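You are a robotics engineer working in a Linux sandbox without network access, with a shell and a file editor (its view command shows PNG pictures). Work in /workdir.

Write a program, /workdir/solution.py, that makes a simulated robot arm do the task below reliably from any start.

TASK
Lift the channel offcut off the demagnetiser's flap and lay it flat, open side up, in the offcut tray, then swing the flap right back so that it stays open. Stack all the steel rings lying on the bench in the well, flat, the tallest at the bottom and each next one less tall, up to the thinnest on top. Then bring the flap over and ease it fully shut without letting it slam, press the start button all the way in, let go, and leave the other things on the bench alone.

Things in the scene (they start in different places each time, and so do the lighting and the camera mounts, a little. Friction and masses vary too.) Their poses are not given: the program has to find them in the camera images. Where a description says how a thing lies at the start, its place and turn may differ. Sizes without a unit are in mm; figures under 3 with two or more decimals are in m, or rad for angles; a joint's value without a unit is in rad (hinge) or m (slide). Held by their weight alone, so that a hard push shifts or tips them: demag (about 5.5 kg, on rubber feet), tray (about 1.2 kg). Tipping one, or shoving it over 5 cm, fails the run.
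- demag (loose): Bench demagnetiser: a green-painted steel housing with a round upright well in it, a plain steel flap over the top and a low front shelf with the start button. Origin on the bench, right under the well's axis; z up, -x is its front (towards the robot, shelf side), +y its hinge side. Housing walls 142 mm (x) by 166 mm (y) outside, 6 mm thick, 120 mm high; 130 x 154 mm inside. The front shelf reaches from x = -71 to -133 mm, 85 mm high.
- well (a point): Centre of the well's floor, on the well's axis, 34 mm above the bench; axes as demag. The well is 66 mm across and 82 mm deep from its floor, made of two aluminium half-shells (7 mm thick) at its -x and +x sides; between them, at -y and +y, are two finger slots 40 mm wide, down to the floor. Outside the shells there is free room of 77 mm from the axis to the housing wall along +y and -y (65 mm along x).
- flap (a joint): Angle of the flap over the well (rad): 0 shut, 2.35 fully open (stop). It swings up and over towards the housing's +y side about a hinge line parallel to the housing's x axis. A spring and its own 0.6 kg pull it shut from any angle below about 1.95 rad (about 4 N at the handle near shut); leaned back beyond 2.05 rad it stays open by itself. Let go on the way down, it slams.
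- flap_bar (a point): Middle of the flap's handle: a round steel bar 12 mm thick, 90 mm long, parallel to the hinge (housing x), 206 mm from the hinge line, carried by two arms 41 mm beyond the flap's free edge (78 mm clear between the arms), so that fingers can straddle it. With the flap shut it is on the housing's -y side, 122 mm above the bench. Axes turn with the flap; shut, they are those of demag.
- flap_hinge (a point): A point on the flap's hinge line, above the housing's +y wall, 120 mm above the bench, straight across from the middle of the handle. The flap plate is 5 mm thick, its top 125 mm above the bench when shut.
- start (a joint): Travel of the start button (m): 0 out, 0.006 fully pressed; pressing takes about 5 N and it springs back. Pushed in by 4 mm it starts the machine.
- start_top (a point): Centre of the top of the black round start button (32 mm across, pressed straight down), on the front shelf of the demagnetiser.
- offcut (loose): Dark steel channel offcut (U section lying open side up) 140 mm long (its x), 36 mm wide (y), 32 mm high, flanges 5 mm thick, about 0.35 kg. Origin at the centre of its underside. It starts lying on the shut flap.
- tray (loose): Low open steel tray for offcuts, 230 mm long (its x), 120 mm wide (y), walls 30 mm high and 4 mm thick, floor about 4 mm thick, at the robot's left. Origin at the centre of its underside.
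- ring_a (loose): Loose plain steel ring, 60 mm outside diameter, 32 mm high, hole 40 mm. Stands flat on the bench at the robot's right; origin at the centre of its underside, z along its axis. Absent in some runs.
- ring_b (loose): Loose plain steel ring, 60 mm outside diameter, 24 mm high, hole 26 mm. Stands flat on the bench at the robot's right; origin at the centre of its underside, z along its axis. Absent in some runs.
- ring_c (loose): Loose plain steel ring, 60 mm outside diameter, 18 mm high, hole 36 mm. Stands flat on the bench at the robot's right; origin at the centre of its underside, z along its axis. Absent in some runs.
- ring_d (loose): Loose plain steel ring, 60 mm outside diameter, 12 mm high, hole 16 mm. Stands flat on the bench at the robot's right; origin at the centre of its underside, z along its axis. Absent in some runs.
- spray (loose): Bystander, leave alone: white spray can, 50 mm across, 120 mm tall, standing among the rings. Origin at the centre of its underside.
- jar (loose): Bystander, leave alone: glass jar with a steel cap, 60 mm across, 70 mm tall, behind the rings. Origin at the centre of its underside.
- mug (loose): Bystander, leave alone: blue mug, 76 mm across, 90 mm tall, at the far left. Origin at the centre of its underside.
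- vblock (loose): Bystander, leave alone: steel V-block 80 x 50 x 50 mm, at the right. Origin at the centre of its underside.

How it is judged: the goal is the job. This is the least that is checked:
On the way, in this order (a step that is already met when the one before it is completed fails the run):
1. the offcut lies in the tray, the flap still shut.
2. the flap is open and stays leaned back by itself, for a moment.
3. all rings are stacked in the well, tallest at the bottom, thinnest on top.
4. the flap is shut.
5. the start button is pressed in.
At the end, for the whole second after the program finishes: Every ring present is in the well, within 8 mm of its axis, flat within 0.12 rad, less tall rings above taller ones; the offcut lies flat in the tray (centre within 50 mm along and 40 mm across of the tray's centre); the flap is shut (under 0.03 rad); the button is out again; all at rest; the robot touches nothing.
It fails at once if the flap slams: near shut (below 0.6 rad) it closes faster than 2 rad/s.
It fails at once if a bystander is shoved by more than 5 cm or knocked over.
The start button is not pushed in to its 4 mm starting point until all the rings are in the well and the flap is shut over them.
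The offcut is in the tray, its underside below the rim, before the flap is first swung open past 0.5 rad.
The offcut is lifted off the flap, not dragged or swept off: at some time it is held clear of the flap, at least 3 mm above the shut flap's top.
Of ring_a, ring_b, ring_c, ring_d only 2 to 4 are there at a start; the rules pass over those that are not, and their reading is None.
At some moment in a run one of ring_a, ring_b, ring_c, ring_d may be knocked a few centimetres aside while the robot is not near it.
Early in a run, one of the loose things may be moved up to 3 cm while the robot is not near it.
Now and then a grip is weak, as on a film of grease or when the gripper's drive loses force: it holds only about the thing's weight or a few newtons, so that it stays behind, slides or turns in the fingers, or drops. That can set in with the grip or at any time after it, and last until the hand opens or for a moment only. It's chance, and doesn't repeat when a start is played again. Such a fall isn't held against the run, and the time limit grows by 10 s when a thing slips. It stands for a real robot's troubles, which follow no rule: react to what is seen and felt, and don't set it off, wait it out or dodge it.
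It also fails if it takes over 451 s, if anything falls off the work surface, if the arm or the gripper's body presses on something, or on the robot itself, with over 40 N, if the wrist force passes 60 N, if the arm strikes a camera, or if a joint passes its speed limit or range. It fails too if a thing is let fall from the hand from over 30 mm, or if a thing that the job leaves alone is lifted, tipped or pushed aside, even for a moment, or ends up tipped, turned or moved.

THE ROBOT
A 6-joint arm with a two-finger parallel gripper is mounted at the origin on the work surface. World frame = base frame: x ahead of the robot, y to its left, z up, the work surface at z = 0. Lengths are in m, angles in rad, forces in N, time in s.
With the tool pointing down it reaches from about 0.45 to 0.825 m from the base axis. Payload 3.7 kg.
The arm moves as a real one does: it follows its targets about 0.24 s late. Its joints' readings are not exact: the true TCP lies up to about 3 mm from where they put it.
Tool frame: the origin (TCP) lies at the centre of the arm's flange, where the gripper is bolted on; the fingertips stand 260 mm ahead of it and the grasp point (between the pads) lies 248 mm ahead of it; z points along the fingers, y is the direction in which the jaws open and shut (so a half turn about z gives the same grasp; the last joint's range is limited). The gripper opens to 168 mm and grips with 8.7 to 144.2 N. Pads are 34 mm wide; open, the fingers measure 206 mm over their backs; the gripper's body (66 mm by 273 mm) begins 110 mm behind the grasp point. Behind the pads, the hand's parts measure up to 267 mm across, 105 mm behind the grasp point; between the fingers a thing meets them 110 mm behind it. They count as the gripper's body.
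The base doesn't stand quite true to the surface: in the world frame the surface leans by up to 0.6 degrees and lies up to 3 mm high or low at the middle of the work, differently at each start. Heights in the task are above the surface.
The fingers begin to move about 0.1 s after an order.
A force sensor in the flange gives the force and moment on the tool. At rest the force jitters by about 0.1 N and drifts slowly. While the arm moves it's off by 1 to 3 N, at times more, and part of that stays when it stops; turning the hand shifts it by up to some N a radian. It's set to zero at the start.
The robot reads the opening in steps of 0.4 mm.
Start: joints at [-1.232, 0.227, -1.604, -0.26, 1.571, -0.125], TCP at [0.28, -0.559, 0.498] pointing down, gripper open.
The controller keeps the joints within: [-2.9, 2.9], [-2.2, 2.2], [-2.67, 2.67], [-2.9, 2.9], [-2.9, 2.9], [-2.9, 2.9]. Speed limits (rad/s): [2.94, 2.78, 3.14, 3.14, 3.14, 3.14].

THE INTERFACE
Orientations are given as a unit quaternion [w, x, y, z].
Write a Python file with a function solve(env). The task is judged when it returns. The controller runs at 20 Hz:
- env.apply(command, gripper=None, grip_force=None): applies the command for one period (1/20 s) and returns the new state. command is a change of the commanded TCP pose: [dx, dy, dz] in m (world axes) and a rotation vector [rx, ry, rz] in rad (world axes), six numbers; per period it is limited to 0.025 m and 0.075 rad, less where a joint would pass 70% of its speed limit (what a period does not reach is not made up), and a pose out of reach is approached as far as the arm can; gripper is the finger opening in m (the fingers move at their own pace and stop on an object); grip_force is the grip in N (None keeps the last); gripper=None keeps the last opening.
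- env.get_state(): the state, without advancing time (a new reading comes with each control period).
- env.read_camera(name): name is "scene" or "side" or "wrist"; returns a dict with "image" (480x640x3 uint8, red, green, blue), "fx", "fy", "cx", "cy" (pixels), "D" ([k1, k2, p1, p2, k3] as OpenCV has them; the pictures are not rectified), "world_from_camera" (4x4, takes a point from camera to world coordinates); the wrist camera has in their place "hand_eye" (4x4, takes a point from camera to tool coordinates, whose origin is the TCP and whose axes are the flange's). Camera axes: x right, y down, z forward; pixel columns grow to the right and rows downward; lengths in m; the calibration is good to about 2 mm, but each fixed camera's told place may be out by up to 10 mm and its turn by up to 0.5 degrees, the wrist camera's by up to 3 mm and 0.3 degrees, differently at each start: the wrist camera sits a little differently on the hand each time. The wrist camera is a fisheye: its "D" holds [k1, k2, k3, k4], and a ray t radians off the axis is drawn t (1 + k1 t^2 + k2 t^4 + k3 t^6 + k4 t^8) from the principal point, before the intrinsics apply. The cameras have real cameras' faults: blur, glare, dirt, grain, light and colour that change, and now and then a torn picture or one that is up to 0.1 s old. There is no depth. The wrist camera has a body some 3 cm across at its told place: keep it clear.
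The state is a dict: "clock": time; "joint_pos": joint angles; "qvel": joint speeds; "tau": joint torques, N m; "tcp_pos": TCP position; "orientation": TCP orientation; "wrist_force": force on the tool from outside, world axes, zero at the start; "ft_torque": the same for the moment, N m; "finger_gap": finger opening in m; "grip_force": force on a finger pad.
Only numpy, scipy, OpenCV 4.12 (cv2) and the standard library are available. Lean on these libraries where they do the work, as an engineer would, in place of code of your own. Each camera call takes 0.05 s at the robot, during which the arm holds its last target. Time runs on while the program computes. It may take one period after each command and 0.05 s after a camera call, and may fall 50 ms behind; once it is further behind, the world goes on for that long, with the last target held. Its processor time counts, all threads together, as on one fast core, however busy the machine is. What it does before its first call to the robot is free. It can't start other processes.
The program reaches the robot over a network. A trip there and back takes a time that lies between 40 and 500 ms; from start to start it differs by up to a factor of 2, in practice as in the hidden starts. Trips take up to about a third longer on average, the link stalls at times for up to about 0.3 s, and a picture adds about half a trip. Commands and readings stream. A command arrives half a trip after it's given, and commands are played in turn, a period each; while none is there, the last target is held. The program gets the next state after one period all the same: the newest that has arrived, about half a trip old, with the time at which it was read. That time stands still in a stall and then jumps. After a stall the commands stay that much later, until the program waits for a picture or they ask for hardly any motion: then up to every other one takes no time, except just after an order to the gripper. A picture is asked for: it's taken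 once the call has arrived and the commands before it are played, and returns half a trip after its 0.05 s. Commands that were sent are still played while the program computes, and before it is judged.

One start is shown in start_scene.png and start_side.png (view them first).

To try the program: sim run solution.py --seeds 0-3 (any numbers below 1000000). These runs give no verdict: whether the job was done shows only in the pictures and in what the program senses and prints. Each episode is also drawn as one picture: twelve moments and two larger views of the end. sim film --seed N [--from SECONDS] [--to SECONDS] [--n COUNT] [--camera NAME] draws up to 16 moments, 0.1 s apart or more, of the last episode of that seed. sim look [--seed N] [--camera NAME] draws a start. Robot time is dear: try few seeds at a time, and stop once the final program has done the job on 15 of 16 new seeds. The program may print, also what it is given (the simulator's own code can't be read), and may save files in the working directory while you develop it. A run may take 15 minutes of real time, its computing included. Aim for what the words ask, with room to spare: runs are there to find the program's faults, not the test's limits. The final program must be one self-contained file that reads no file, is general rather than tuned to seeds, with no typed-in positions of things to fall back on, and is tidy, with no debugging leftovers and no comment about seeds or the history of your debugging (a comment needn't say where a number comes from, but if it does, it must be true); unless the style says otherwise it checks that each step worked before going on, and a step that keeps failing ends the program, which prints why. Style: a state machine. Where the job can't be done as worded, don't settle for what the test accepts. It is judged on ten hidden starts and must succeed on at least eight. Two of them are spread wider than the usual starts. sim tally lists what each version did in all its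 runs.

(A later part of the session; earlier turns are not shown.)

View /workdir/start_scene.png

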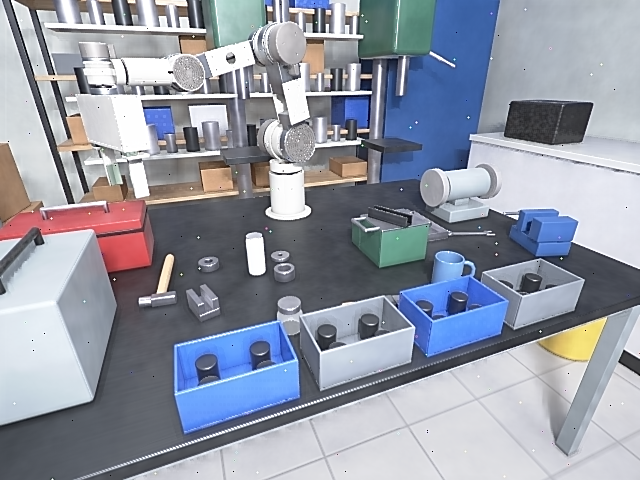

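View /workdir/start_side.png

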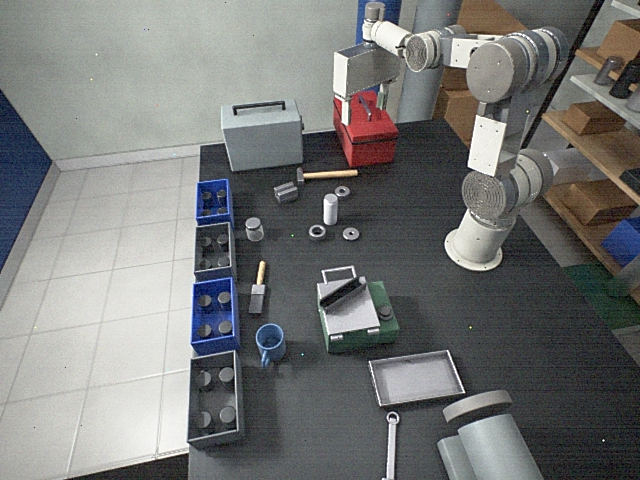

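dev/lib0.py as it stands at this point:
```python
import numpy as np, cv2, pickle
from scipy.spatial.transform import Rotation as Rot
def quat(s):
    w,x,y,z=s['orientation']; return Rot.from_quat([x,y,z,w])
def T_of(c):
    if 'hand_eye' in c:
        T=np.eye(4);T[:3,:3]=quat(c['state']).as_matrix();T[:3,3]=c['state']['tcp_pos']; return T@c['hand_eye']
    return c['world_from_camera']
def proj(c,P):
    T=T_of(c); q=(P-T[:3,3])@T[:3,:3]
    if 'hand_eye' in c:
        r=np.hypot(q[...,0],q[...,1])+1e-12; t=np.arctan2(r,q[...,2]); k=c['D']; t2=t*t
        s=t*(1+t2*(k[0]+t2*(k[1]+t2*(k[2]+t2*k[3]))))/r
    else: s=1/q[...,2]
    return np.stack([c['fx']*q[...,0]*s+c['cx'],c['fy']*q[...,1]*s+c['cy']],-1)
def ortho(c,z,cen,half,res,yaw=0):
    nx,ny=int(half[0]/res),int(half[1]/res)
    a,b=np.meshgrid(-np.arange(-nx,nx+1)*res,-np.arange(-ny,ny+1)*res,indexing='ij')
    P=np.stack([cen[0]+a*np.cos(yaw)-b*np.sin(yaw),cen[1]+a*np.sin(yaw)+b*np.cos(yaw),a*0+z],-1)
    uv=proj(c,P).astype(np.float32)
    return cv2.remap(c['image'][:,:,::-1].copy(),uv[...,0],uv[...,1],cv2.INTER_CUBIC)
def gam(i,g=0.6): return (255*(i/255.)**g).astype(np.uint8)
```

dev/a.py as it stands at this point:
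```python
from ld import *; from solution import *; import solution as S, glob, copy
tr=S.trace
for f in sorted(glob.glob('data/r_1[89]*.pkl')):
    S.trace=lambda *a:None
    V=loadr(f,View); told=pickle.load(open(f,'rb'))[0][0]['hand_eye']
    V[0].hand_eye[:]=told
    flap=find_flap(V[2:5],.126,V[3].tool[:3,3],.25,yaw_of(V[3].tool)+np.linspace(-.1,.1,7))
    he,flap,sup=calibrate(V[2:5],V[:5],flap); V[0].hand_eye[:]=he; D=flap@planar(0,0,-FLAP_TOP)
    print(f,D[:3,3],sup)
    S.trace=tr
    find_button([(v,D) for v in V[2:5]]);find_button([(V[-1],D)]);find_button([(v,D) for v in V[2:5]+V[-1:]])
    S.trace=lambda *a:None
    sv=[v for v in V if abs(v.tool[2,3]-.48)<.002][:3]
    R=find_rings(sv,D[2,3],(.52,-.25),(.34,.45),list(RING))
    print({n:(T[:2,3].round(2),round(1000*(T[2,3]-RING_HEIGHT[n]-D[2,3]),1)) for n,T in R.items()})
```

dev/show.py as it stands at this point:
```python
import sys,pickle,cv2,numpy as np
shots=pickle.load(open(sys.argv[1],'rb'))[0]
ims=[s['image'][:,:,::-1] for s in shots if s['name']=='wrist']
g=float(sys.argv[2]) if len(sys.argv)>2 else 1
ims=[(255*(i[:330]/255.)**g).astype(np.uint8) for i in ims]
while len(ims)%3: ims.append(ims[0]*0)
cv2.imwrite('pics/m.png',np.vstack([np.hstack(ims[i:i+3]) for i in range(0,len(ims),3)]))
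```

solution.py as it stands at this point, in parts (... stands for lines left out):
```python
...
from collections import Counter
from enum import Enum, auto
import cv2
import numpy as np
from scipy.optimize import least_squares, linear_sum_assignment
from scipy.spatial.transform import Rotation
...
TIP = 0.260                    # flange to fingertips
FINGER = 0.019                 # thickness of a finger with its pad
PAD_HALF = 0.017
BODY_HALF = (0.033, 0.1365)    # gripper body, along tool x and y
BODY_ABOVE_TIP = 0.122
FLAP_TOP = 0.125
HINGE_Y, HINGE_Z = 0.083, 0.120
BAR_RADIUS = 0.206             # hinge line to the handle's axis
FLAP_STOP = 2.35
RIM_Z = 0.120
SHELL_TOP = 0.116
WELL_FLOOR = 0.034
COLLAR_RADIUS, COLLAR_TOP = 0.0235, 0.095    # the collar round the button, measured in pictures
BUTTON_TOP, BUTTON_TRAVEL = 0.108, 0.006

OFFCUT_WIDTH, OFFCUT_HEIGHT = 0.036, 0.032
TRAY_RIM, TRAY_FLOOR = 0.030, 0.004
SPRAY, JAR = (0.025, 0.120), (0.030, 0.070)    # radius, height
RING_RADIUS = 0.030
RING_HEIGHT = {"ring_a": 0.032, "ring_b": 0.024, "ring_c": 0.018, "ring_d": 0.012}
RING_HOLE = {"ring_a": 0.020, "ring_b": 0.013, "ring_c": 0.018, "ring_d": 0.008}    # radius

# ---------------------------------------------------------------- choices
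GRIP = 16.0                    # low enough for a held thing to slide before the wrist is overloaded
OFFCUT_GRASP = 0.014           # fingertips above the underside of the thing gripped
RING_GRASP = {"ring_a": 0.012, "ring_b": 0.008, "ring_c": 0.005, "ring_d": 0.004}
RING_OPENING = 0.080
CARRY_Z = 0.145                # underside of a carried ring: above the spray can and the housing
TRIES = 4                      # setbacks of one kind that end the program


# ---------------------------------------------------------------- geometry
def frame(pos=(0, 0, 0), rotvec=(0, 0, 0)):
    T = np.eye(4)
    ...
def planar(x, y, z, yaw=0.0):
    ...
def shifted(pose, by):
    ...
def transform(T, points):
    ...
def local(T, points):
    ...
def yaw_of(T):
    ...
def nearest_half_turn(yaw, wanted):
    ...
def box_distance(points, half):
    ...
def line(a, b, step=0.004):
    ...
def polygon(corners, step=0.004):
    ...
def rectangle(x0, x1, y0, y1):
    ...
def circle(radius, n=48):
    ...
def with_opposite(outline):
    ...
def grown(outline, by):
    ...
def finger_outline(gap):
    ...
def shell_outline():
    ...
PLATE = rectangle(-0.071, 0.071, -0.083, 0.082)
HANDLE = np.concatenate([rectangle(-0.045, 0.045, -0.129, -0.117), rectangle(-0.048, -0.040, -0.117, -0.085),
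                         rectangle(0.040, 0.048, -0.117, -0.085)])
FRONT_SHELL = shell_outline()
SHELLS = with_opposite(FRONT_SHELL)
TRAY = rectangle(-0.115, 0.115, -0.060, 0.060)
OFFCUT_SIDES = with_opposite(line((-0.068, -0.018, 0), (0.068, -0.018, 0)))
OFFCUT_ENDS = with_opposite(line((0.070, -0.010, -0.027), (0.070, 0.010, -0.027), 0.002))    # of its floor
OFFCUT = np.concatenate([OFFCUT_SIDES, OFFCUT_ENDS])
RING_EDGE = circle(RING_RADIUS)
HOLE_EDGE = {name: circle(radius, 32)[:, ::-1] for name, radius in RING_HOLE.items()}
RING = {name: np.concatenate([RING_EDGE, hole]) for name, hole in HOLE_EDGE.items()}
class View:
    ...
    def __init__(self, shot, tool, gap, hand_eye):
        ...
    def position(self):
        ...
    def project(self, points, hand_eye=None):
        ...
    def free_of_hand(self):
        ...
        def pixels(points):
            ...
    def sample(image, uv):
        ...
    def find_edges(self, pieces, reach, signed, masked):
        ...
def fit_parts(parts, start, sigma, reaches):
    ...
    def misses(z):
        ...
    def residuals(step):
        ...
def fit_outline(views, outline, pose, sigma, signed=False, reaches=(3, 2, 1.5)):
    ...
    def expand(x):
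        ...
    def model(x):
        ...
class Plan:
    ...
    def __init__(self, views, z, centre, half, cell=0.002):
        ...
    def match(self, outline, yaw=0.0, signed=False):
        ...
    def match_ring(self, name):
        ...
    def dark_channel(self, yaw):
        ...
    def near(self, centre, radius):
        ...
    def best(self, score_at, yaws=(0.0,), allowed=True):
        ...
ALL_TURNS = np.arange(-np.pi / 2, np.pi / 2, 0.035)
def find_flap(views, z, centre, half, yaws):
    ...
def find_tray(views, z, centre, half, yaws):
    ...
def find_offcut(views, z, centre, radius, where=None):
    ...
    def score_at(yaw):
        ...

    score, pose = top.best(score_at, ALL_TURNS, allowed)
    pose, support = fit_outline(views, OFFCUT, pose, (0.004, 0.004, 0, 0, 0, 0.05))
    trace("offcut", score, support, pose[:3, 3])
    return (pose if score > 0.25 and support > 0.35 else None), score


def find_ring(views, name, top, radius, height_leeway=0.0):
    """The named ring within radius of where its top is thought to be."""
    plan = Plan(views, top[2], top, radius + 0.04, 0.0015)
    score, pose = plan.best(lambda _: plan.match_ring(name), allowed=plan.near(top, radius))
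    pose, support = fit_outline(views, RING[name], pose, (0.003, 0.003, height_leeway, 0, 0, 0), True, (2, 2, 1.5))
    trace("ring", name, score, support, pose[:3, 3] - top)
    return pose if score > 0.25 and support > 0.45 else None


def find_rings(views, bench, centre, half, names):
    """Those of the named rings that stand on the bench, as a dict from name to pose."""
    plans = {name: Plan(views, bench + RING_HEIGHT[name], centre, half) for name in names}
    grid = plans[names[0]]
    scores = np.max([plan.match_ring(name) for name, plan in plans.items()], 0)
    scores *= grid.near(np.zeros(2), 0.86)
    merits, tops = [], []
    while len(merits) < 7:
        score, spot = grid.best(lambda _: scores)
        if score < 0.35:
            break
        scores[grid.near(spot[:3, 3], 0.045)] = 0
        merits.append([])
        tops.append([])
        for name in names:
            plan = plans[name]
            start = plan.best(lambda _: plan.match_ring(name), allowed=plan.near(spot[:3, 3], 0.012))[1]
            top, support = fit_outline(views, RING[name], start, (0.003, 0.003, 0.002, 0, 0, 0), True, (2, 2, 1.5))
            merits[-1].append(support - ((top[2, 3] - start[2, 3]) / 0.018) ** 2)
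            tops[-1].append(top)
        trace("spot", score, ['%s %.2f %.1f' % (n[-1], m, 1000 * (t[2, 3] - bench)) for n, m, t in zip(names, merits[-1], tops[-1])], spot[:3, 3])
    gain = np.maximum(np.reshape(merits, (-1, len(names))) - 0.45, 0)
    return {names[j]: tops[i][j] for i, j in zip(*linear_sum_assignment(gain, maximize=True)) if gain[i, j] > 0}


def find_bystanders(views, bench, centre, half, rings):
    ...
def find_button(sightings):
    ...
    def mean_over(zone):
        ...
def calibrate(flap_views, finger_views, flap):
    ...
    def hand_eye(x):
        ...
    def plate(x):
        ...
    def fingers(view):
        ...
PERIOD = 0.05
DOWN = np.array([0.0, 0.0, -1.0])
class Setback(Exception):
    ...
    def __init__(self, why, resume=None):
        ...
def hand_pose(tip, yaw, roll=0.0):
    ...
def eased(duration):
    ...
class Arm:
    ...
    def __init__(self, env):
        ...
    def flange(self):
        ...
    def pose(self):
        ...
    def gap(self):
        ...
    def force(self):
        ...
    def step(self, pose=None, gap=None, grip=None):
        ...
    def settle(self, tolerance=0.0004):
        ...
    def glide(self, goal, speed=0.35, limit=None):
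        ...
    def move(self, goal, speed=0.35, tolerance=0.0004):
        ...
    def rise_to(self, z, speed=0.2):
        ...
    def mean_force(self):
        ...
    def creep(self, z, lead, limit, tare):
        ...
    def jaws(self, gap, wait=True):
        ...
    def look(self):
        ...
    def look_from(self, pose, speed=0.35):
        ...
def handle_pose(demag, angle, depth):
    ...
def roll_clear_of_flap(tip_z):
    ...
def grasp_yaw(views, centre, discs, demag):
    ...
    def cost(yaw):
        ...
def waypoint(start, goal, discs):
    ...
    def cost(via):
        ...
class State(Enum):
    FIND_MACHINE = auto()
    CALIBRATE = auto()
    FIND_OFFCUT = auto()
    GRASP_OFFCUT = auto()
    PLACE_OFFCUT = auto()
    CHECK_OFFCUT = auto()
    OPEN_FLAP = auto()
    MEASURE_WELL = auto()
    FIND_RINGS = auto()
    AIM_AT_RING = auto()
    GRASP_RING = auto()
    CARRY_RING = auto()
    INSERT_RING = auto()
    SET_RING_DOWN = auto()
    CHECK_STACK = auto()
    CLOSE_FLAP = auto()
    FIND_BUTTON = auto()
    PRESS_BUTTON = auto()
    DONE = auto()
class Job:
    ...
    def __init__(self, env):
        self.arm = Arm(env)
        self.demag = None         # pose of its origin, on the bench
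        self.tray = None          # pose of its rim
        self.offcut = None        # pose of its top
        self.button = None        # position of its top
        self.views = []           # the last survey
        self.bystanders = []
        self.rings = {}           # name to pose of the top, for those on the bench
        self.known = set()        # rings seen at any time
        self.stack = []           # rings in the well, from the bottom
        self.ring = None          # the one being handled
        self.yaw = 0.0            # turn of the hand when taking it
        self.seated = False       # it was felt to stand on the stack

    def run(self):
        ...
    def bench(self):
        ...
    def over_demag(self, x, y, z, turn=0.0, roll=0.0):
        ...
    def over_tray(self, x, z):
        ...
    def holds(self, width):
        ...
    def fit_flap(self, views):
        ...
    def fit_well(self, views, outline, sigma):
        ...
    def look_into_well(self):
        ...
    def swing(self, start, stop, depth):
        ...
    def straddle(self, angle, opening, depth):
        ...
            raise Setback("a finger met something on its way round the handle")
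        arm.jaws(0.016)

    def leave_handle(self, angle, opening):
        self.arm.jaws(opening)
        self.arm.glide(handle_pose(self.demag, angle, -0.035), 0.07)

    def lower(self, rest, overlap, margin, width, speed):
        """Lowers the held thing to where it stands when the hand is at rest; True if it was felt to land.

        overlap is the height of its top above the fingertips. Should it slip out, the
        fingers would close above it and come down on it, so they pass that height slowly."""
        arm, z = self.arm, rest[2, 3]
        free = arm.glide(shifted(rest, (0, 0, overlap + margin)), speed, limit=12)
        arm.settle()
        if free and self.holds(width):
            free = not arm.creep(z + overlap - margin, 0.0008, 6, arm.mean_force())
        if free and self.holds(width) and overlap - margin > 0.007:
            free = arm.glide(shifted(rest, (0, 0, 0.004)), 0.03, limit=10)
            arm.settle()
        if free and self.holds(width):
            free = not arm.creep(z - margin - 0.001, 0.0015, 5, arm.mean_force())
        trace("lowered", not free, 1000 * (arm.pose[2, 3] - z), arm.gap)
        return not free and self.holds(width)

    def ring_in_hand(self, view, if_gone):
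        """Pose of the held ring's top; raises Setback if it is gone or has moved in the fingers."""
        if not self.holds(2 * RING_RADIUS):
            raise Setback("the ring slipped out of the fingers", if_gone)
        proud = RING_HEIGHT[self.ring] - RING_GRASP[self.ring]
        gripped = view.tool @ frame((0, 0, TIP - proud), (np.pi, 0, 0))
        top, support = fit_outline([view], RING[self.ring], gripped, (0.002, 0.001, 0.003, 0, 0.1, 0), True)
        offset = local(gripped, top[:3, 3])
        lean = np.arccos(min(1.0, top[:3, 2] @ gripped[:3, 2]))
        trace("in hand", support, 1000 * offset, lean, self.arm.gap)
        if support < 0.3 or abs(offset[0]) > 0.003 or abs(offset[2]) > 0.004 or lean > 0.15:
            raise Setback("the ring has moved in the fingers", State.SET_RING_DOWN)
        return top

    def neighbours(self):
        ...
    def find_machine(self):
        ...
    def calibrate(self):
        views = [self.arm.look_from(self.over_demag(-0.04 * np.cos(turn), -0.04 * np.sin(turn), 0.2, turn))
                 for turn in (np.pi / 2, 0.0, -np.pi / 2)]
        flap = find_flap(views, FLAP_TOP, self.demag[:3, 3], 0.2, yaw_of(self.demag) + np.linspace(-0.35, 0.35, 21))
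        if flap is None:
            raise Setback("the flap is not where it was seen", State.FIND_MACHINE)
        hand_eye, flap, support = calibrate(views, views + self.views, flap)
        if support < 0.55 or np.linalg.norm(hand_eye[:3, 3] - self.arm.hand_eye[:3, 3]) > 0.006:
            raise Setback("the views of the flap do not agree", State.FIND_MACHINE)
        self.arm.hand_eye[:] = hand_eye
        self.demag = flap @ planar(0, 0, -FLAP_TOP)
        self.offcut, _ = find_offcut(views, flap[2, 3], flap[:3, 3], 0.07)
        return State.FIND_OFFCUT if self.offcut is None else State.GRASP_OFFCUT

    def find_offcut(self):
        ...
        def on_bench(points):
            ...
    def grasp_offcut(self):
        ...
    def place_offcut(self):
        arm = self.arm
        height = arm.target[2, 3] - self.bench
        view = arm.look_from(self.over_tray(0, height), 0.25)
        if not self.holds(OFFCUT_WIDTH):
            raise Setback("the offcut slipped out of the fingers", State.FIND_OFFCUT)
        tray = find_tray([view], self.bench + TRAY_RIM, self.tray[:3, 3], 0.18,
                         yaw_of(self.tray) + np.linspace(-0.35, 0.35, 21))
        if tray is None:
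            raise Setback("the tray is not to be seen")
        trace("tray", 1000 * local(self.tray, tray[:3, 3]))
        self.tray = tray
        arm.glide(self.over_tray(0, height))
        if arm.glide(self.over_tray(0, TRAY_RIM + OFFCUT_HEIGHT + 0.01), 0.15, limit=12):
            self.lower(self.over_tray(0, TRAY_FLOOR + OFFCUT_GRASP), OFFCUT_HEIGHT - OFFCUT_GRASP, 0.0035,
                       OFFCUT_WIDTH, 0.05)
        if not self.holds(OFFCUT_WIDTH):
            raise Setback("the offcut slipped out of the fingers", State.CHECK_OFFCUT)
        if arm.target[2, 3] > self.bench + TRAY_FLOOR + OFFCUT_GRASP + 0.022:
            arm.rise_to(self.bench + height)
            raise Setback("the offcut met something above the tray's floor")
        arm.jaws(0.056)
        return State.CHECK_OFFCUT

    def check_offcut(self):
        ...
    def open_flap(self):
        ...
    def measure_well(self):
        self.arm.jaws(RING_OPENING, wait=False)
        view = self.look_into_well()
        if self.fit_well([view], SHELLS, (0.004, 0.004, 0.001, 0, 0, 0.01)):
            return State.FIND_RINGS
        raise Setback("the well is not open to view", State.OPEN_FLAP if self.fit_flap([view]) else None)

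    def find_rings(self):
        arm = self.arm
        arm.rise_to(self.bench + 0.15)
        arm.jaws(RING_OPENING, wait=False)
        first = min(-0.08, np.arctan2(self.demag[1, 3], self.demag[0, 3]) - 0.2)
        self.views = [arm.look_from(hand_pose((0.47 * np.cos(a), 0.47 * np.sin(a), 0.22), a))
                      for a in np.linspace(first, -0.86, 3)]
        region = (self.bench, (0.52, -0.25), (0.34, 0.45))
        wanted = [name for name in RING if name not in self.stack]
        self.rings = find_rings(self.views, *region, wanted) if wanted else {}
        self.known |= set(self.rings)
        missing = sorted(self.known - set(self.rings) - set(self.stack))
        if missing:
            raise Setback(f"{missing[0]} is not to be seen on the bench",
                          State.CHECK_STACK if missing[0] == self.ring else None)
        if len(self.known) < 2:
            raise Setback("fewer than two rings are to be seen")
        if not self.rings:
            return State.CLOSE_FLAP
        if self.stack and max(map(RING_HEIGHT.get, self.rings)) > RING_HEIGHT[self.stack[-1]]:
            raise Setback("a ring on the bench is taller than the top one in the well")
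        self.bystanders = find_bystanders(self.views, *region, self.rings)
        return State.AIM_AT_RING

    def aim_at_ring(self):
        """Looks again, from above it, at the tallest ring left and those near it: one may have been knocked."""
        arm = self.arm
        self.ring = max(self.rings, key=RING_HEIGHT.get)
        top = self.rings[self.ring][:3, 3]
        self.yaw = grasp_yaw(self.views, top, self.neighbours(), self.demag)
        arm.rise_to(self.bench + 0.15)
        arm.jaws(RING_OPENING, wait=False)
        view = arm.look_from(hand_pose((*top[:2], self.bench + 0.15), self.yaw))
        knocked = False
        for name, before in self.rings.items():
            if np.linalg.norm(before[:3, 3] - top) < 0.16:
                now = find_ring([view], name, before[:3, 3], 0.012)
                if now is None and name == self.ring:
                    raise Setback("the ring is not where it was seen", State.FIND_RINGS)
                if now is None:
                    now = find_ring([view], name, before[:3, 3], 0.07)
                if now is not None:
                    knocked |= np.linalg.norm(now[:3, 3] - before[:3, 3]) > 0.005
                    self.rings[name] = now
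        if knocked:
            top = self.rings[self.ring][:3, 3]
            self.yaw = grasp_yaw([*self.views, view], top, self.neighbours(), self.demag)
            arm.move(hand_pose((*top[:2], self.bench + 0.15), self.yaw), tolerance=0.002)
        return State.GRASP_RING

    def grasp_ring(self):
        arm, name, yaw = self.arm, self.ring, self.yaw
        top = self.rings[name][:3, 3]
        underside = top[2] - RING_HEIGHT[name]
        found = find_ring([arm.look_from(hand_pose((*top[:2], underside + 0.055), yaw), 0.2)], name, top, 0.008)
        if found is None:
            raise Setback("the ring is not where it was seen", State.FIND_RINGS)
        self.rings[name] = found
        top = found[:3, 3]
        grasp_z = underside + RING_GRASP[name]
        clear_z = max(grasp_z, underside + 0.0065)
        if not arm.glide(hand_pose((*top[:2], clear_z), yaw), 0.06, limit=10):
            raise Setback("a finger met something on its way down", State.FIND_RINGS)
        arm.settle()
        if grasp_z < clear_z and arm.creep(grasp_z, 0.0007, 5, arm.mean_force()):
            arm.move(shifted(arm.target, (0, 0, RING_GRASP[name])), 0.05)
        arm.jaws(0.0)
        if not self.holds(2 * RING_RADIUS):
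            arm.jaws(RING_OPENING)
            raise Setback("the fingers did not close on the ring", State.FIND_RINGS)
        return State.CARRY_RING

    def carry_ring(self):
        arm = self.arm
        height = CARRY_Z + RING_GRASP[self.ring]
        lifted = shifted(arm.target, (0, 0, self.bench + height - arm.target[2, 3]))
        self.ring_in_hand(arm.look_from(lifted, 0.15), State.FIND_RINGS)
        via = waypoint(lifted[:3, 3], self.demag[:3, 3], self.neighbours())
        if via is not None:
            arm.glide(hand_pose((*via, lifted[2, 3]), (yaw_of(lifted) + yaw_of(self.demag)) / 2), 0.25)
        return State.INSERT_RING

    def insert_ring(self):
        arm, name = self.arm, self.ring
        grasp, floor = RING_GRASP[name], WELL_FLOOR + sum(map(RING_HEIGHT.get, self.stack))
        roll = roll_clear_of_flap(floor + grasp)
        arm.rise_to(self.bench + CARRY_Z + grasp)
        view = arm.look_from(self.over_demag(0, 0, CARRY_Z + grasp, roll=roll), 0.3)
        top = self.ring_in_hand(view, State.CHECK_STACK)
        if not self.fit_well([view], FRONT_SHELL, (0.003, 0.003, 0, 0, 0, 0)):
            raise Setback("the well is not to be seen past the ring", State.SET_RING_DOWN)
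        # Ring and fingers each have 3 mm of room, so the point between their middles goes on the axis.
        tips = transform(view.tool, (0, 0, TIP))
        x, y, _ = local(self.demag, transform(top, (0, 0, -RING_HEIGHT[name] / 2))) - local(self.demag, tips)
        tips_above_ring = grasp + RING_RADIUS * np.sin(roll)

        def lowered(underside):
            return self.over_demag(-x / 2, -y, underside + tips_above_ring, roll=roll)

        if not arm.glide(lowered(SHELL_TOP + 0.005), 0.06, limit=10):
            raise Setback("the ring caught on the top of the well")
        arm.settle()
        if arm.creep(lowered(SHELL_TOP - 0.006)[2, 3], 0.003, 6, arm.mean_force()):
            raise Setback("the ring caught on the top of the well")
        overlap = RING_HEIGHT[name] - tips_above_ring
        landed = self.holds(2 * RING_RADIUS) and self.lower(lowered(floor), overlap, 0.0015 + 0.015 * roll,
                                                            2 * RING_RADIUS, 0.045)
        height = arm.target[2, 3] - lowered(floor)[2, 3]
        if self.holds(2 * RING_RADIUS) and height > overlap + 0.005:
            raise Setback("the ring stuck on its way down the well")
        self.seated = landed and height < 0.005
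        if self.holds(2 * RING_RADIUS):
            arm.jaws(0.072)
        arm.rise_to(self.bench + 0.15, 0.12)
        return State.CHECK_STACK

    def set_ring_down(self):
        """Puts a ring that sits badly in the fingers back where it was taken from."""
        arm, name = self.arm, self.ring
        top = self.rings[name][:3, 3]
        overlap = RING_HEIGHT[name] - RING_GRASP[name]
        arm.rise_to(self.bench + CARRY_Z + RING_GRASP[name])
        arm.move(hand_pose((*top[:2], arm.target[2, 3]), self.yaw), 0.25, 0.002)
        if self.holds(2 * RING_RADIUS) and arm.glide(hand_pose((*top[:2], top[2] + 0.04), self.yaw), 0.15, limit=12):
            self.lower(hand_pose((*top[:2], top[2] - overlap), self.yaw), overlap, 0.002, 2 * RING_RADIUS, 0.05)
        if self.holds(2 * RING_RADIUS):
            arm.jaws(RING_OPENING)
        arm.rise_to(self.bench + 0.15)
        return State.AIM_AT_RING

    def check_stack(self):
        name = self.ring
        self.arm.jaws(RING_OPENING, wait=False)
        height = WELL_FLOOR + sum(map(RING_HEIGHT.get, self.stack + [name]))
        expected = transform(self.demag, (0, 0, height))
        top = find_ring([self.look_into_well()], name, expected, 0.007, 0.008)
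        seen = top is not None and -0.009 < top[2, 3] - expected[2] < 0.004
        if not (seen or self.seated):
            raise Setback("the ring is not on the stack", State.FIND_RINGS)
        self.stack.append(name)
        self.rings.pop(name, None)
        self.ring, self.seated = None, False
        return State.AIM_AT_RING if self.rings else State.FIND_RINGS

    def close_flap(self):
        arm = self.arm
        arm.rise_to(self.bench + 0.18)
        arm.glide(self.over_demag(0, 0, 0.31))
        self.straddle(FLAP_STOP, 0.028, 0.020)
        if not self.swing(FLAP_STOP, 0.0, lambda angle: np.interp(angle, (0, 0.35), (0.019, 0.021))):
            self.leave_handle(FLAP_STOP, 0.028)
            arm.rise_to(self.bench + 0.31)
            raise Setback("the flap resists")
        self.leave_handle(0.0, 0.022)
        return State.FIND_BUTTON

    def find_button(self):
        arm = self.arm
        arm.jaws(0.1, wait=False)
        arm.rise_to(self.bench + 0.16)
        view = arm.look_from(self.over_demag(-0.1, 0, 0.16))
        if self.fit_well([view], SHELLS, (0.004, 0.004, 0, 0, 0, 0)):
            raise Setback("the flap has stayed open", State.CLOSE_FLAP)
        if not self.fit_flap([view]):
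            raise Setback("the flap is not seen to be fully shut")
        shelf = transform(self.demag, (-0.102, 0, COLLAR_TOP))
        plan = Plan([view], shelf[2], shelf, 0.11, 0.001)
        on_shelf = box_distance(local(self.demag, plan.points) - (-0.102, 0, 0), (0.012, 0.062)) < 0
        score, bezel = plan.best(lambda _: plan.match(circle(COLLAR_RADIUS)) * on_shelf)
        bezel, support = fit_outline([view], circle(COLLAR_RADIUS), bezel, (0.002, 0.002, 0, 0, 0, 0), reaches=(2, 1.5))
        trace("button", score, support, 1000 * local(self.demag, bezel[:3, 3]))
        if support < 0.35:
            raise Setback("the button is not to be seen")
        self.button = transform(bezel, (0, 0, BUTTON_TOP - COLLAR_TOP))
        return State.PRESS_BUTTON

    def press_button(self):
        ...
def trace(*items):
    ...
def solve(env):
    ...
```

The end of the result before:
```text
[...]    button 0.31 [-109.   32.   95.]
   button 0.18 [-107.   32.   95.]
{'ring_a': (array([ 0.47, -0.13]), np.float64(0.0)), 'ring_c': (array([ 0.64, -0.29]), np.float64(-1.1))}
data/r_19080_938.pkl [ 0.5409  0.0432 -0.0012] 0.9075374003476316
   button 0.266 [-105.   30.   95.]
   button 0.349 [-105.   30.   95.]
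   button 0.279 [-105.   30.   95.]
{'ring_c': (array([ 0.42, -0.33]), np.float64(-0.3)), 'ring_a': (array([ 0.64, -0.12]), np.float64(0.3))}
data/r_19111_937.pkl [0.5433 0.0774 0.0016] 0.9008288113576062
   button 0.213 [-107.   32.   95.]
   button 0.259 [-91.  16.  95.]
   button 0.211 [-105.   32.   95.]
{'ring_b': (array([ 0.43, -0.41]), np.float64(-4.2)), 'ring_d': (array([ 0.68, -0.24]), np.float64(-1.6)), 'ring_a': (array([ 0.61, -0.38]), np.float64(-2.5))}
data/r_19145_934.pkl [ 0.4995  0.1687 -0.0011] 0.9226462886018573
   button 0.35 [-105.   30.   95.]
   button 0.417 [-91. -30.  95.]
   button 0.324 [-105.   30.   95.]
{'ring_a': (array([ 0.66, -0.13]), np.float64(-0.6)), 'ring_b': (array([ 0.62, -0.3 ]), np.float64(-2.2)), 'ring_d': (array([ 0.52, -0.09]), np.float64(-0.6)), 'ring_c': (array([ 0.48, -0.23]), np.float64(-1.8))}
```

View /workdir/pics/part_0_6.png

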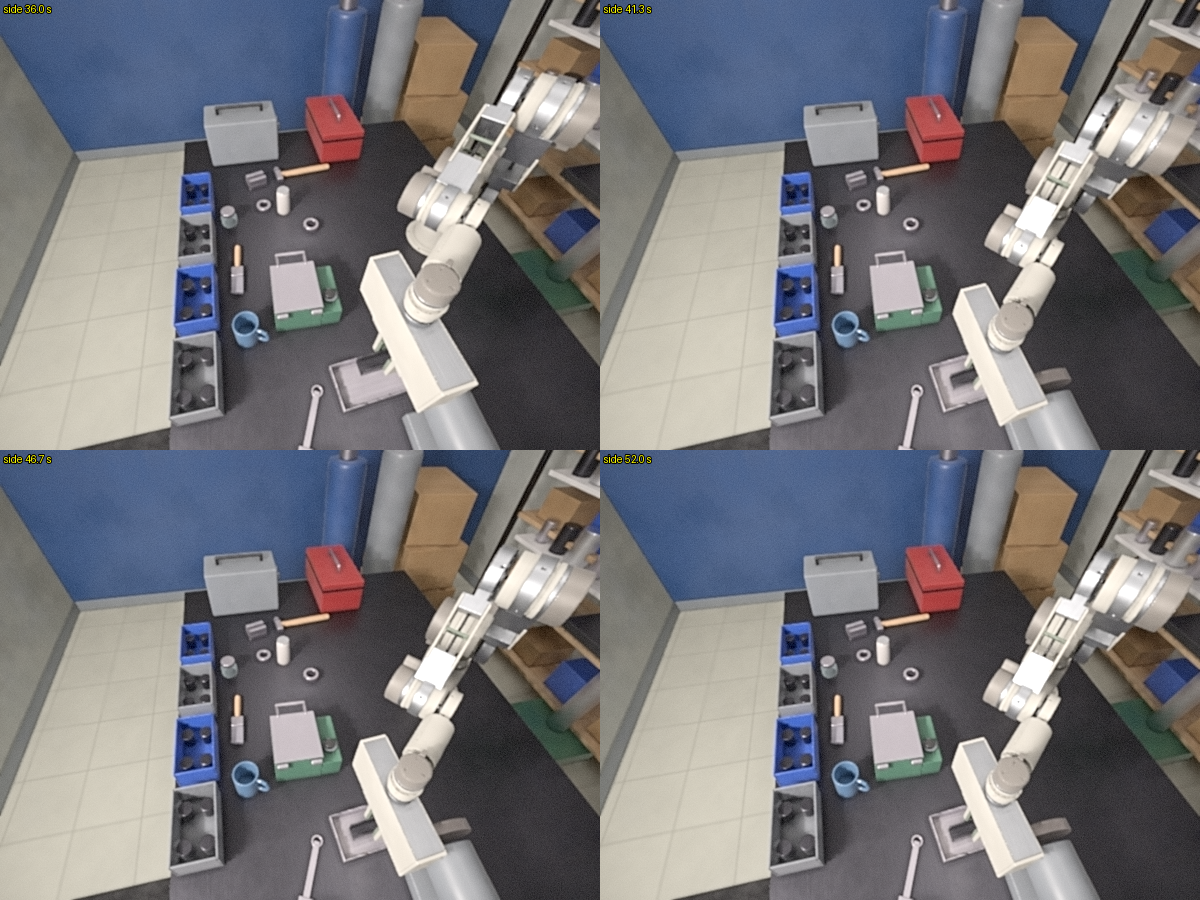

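```bash
cd /workdir; python3 - <<'E'
s=open('solution.py').read()
def rep(a,b,n=1):
    global s
    assert s.count(a)>=1,a
    if n==1: assert s.count(a)==1,a
    s=s.replace(a,b)
def between(a,b,new):
    global s
    i=s.index(a); j=s.index(b,i); s=s[:i]+new+s[j:]
rep("0.108, 0.006","0.109, 0.006")
rep('"ring_c": 0.005, "ring_d": 0.004}','"ring_c": 0.006, "ring_d": 0.0045}')
# ring search returns its score too
between("def find_ring(views","def find_rings(",'''def find_ring(views, name, top, radius, height_leeway=0.0):
    """The named ring within radius of where its top is thought to be; also returns its score."""
    plan = Plan(views, top[2], top, radius + 0.04, 0.0015)
    score, pose = plan.best(lambda _: plan.match_ring(name), allowed=plan.near(top, radius))
    pose, support = fit_outline(views, RING[name], pose, (0.003, 0.003, height_leeway, 0, 0, 0), True, (2, 2, 1.5))
    trace("ring", name, score, support, pose[:3, 3] - top)
    return (pose if score > 0.3 and support > 0.5 else None), score


''')
between("        knocked = False\n","        if knocked:",'''        knocked = False
        for name, before in self.rings.items():
            if np.linalg.norm(before[:3, 3] - top) > 0.16:
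                continue
            now, score = find_ring([view], name, before[:3, 3], 0.07 if name != self.ring else 0.035)
            if now is not None and score > 0.7:
                knocked |= np.linalg.norm(now[:3, 3] - before[:3, 3]) > 0.005
                self.rings[name] = now
            elif name == self.ring and (now is None or np.linalg.norm(now[:3, 3] - top) > 0.005):
                raise Setback("the ring is not where it was seen", State.FIND_RINGS)
''')
rep("found = find_ring([arm.look_from(hand_pose((*top[:2], underside + 0.055), yaw), 0.2)], name, top, 0.008)",
    "view = arm.look_from(hand_pose((*top[:2], underside + 0.055), yaw), 0.2)\n        found, _ = find_ring([view], name, top, 0.008)")
rep("arm.look_from(lifted, 0.15), State.FIND_RINGS)","arm.look_from(lifted, 0.15), State.AIM_AT_RING)")
rep('''        arm.jaws(RING_OPENING, wait=False)
        view = arm.look_from(hand_pose((*top[:2], self.bench + 0.15), self.yaw))
''','''        arm.jaws(RING_OPENING)
        view = arm.look_from(hand_pose((*top[:2], self.bench + 0.15), self.yaw))
''')
between("    def lower(","    def ring_in_hand(",'''    def lower(self, rest, width, height, grasp, margin):
        """Lowers the held thing to where it stands with the hand at rest; True if it was felt to land.

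        Should it slip out, the fingers would close above it and come down on it, so
        they pass the height of its top, known to within margin, slowly."""
        arm, z, top = self.arm, rest[2, 3], height - grasp
        tare = arm.force
        free = arm.glide(shifted(rest, (0, 0, top + margin)), 0.05, limit=12)
        if free and self.holds(width):
            free = not arm.creep(z + top - margin, 0.0012, 7, tare)
        if free and self.holds(width) and top - margin > 0.008:
            free = arm.glide(shifted(rest, (0, 0, 0.004)), 0.03, limit=10)
        if free and self.holds(width):
            free = not arm.creep(z - min(0.6 * grasp - 0.0005, 0.006), 0.0015, 7, tare)
        if not free:
            arm.settle(0.001)
        trace("lowered", not free, 1000 * (arm.pose[2, 3] - z), arm.gap)
        return not free and self.holds(width)

''')
rep('''            self.lower(self.over_tray(0, TRAY_FLOOR + OFFCUT_GRASP), OFFCUT_HEIGHT - OFFCUT_GRASP, 0.0035,
                       OFFCUT_WIDTH, 0.05)''','''            self.lower(self.over_tray(0, TRAY_FLOOR + OFFCUT_GRASP), OFFCUT_WIDTH, OFFCUT_HEIGHT, OFFCUT_GRASP, 0.0035)''')
between("        if not arm.glide(lowered(SHELL_TOP + 0.005)","        self.seated = landed",'''        tare = arm.force
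        if (not arm.glide(lowered(SHELL_TOP + 0.004), 0.06, limit=10) or
                arm.creep(lowered(SHELL_TOP - 0.006)[2, 3], 0.004, 7, tare)):
            raise Setback("the ring caught on the top of the well")
        rest = lowered(floor)
        landed = self.holds(2 * RING_RADIUS) and self.lower(
            rest, 2 * RING_RADIUS, RING_HEIGHT[name] - RING_RADIUS * np.sin(roll), grasp, 0.0015 + 0.015 * roll)
        height = arm.target[2, 3] - rest[2, 3]
        if self.holds(2 * RING_RADIUS) and height > RING_HEIGHT[name] - grasp + 0.005:
            raise Setback("the ring stuck on its way down the well")
''')
rep("self.lower(hand_pose((*top[:2], top[2] - overlap), self.yaw), overlap, 0.002, 2 * RING_RADIUS, 0.05)",
    "self.lower(rest, 2 * RING_RADIUS, RING_HEIGHT[name], RING_GRASP[name], 0.002)")
rep("        overlap = RING_HEIGHT[name] - RING_GRASP[name]\n","        rest = hand_pose(top + (0, 0, RING_GRASP[name] - RING_HEIGHT[name]), self.yaw)\n")
between("    def check_stack(","    def close_flap(",'''    def check_stack(self):
        name = self.ring
        self.arm.rise_to(self.bench + 0.15)
        self.arm.jaws(RING_OPENING, wait=False)
        view = self.look_into_well()
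        floor = transform(self.demag, (0, 0, WELL_FLOOR + sum(map(RING_HEIGHT.get, self.stack))))
        expected = floor + (0, 0, RING_HEIGHT[name])
        top, score = find_ring([view], name, expected, 0.007, 0.008)
        rival = find_ring([view], self.stack[-1], floor, 0.007)[1] if self.stack else 0.0
        # Its rounded edge makes a ring in the dark well look a few mm lower than it is.
        seen = top is not None and score > rival and -0.009 < top[2, 3] - expected[2] < 0.004
        if not (seen or self.seated):
            raise Setback("the ring is not on the stack", State.FIND_RINGS)
        self.stack.append(name)
        self.rings.pop(name, None)
        self.ring, self.seated = None, False
        if len(self.stack) == len(RING):
            return State.CLOSE_FLAP
        return State.AIM_AT_RING if self.rings else State.FIND_RINGS

''')
rep("self.rings = find_rings(self.views, *region, wanted) if wanted else {}","self.rings = find_rings(self.views, *region, wanted)")
rep("        self.views = []           # the last survey\n","        self.views = []           # the last survey\n        self.sightings = []       # views of the demagnetiser, each with its pose then\n")
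rep("        self.offcut, _ = find_offcut(views, flap[2, 3]","        self.sightings = [(view, self.demag) for view in views]\n        self.offcut, _ = find_offcut(views, flap[2, 3]")
between("        shelf = transform(self.demag, (-0.102","        return State.PRESS_BUTTON",'''        button = find_button(self.sightings)
        if button is None:
            self.sightings = [(arm.look_from(self.over_demag(-0.07, -0.05 * side, 0.22, side * np.pi / 2)), self.demag)
                              for side in (-1, 1)]
            raise Setback("the button is not to be seen")
        self.button = transform(self.demag, button)
''')
rep("view = arm.look_from(self.over_demag(-0.1, 0, 0.16))","view = arm.look_from(self.over_demag(-0.07, 0, 0.16))")
open('solution.py','w').write(s)
E
cat > dev/a.py <<'E'
from lib0 import *
sh,_=pickle.load(open('data/p1_0.pkl','rb'))
def crop(i,x,y,w=200): return gam(cv2.resize(sh[i]['image'][y:y+w,x:x+w,::-1],None,fx=4,fy=4,interpolation=cv2.INTER_CUBIC),.8)
cv2.imwrite('pics/m.png',np.vstack([np.hstack([crop(0,370,100),crop(1,380,280)]),np.hstack([crop(8,140,0),crop(9,140,0)])]))
E
python3 dev/a.py
```

View /workdir/pics/m.png

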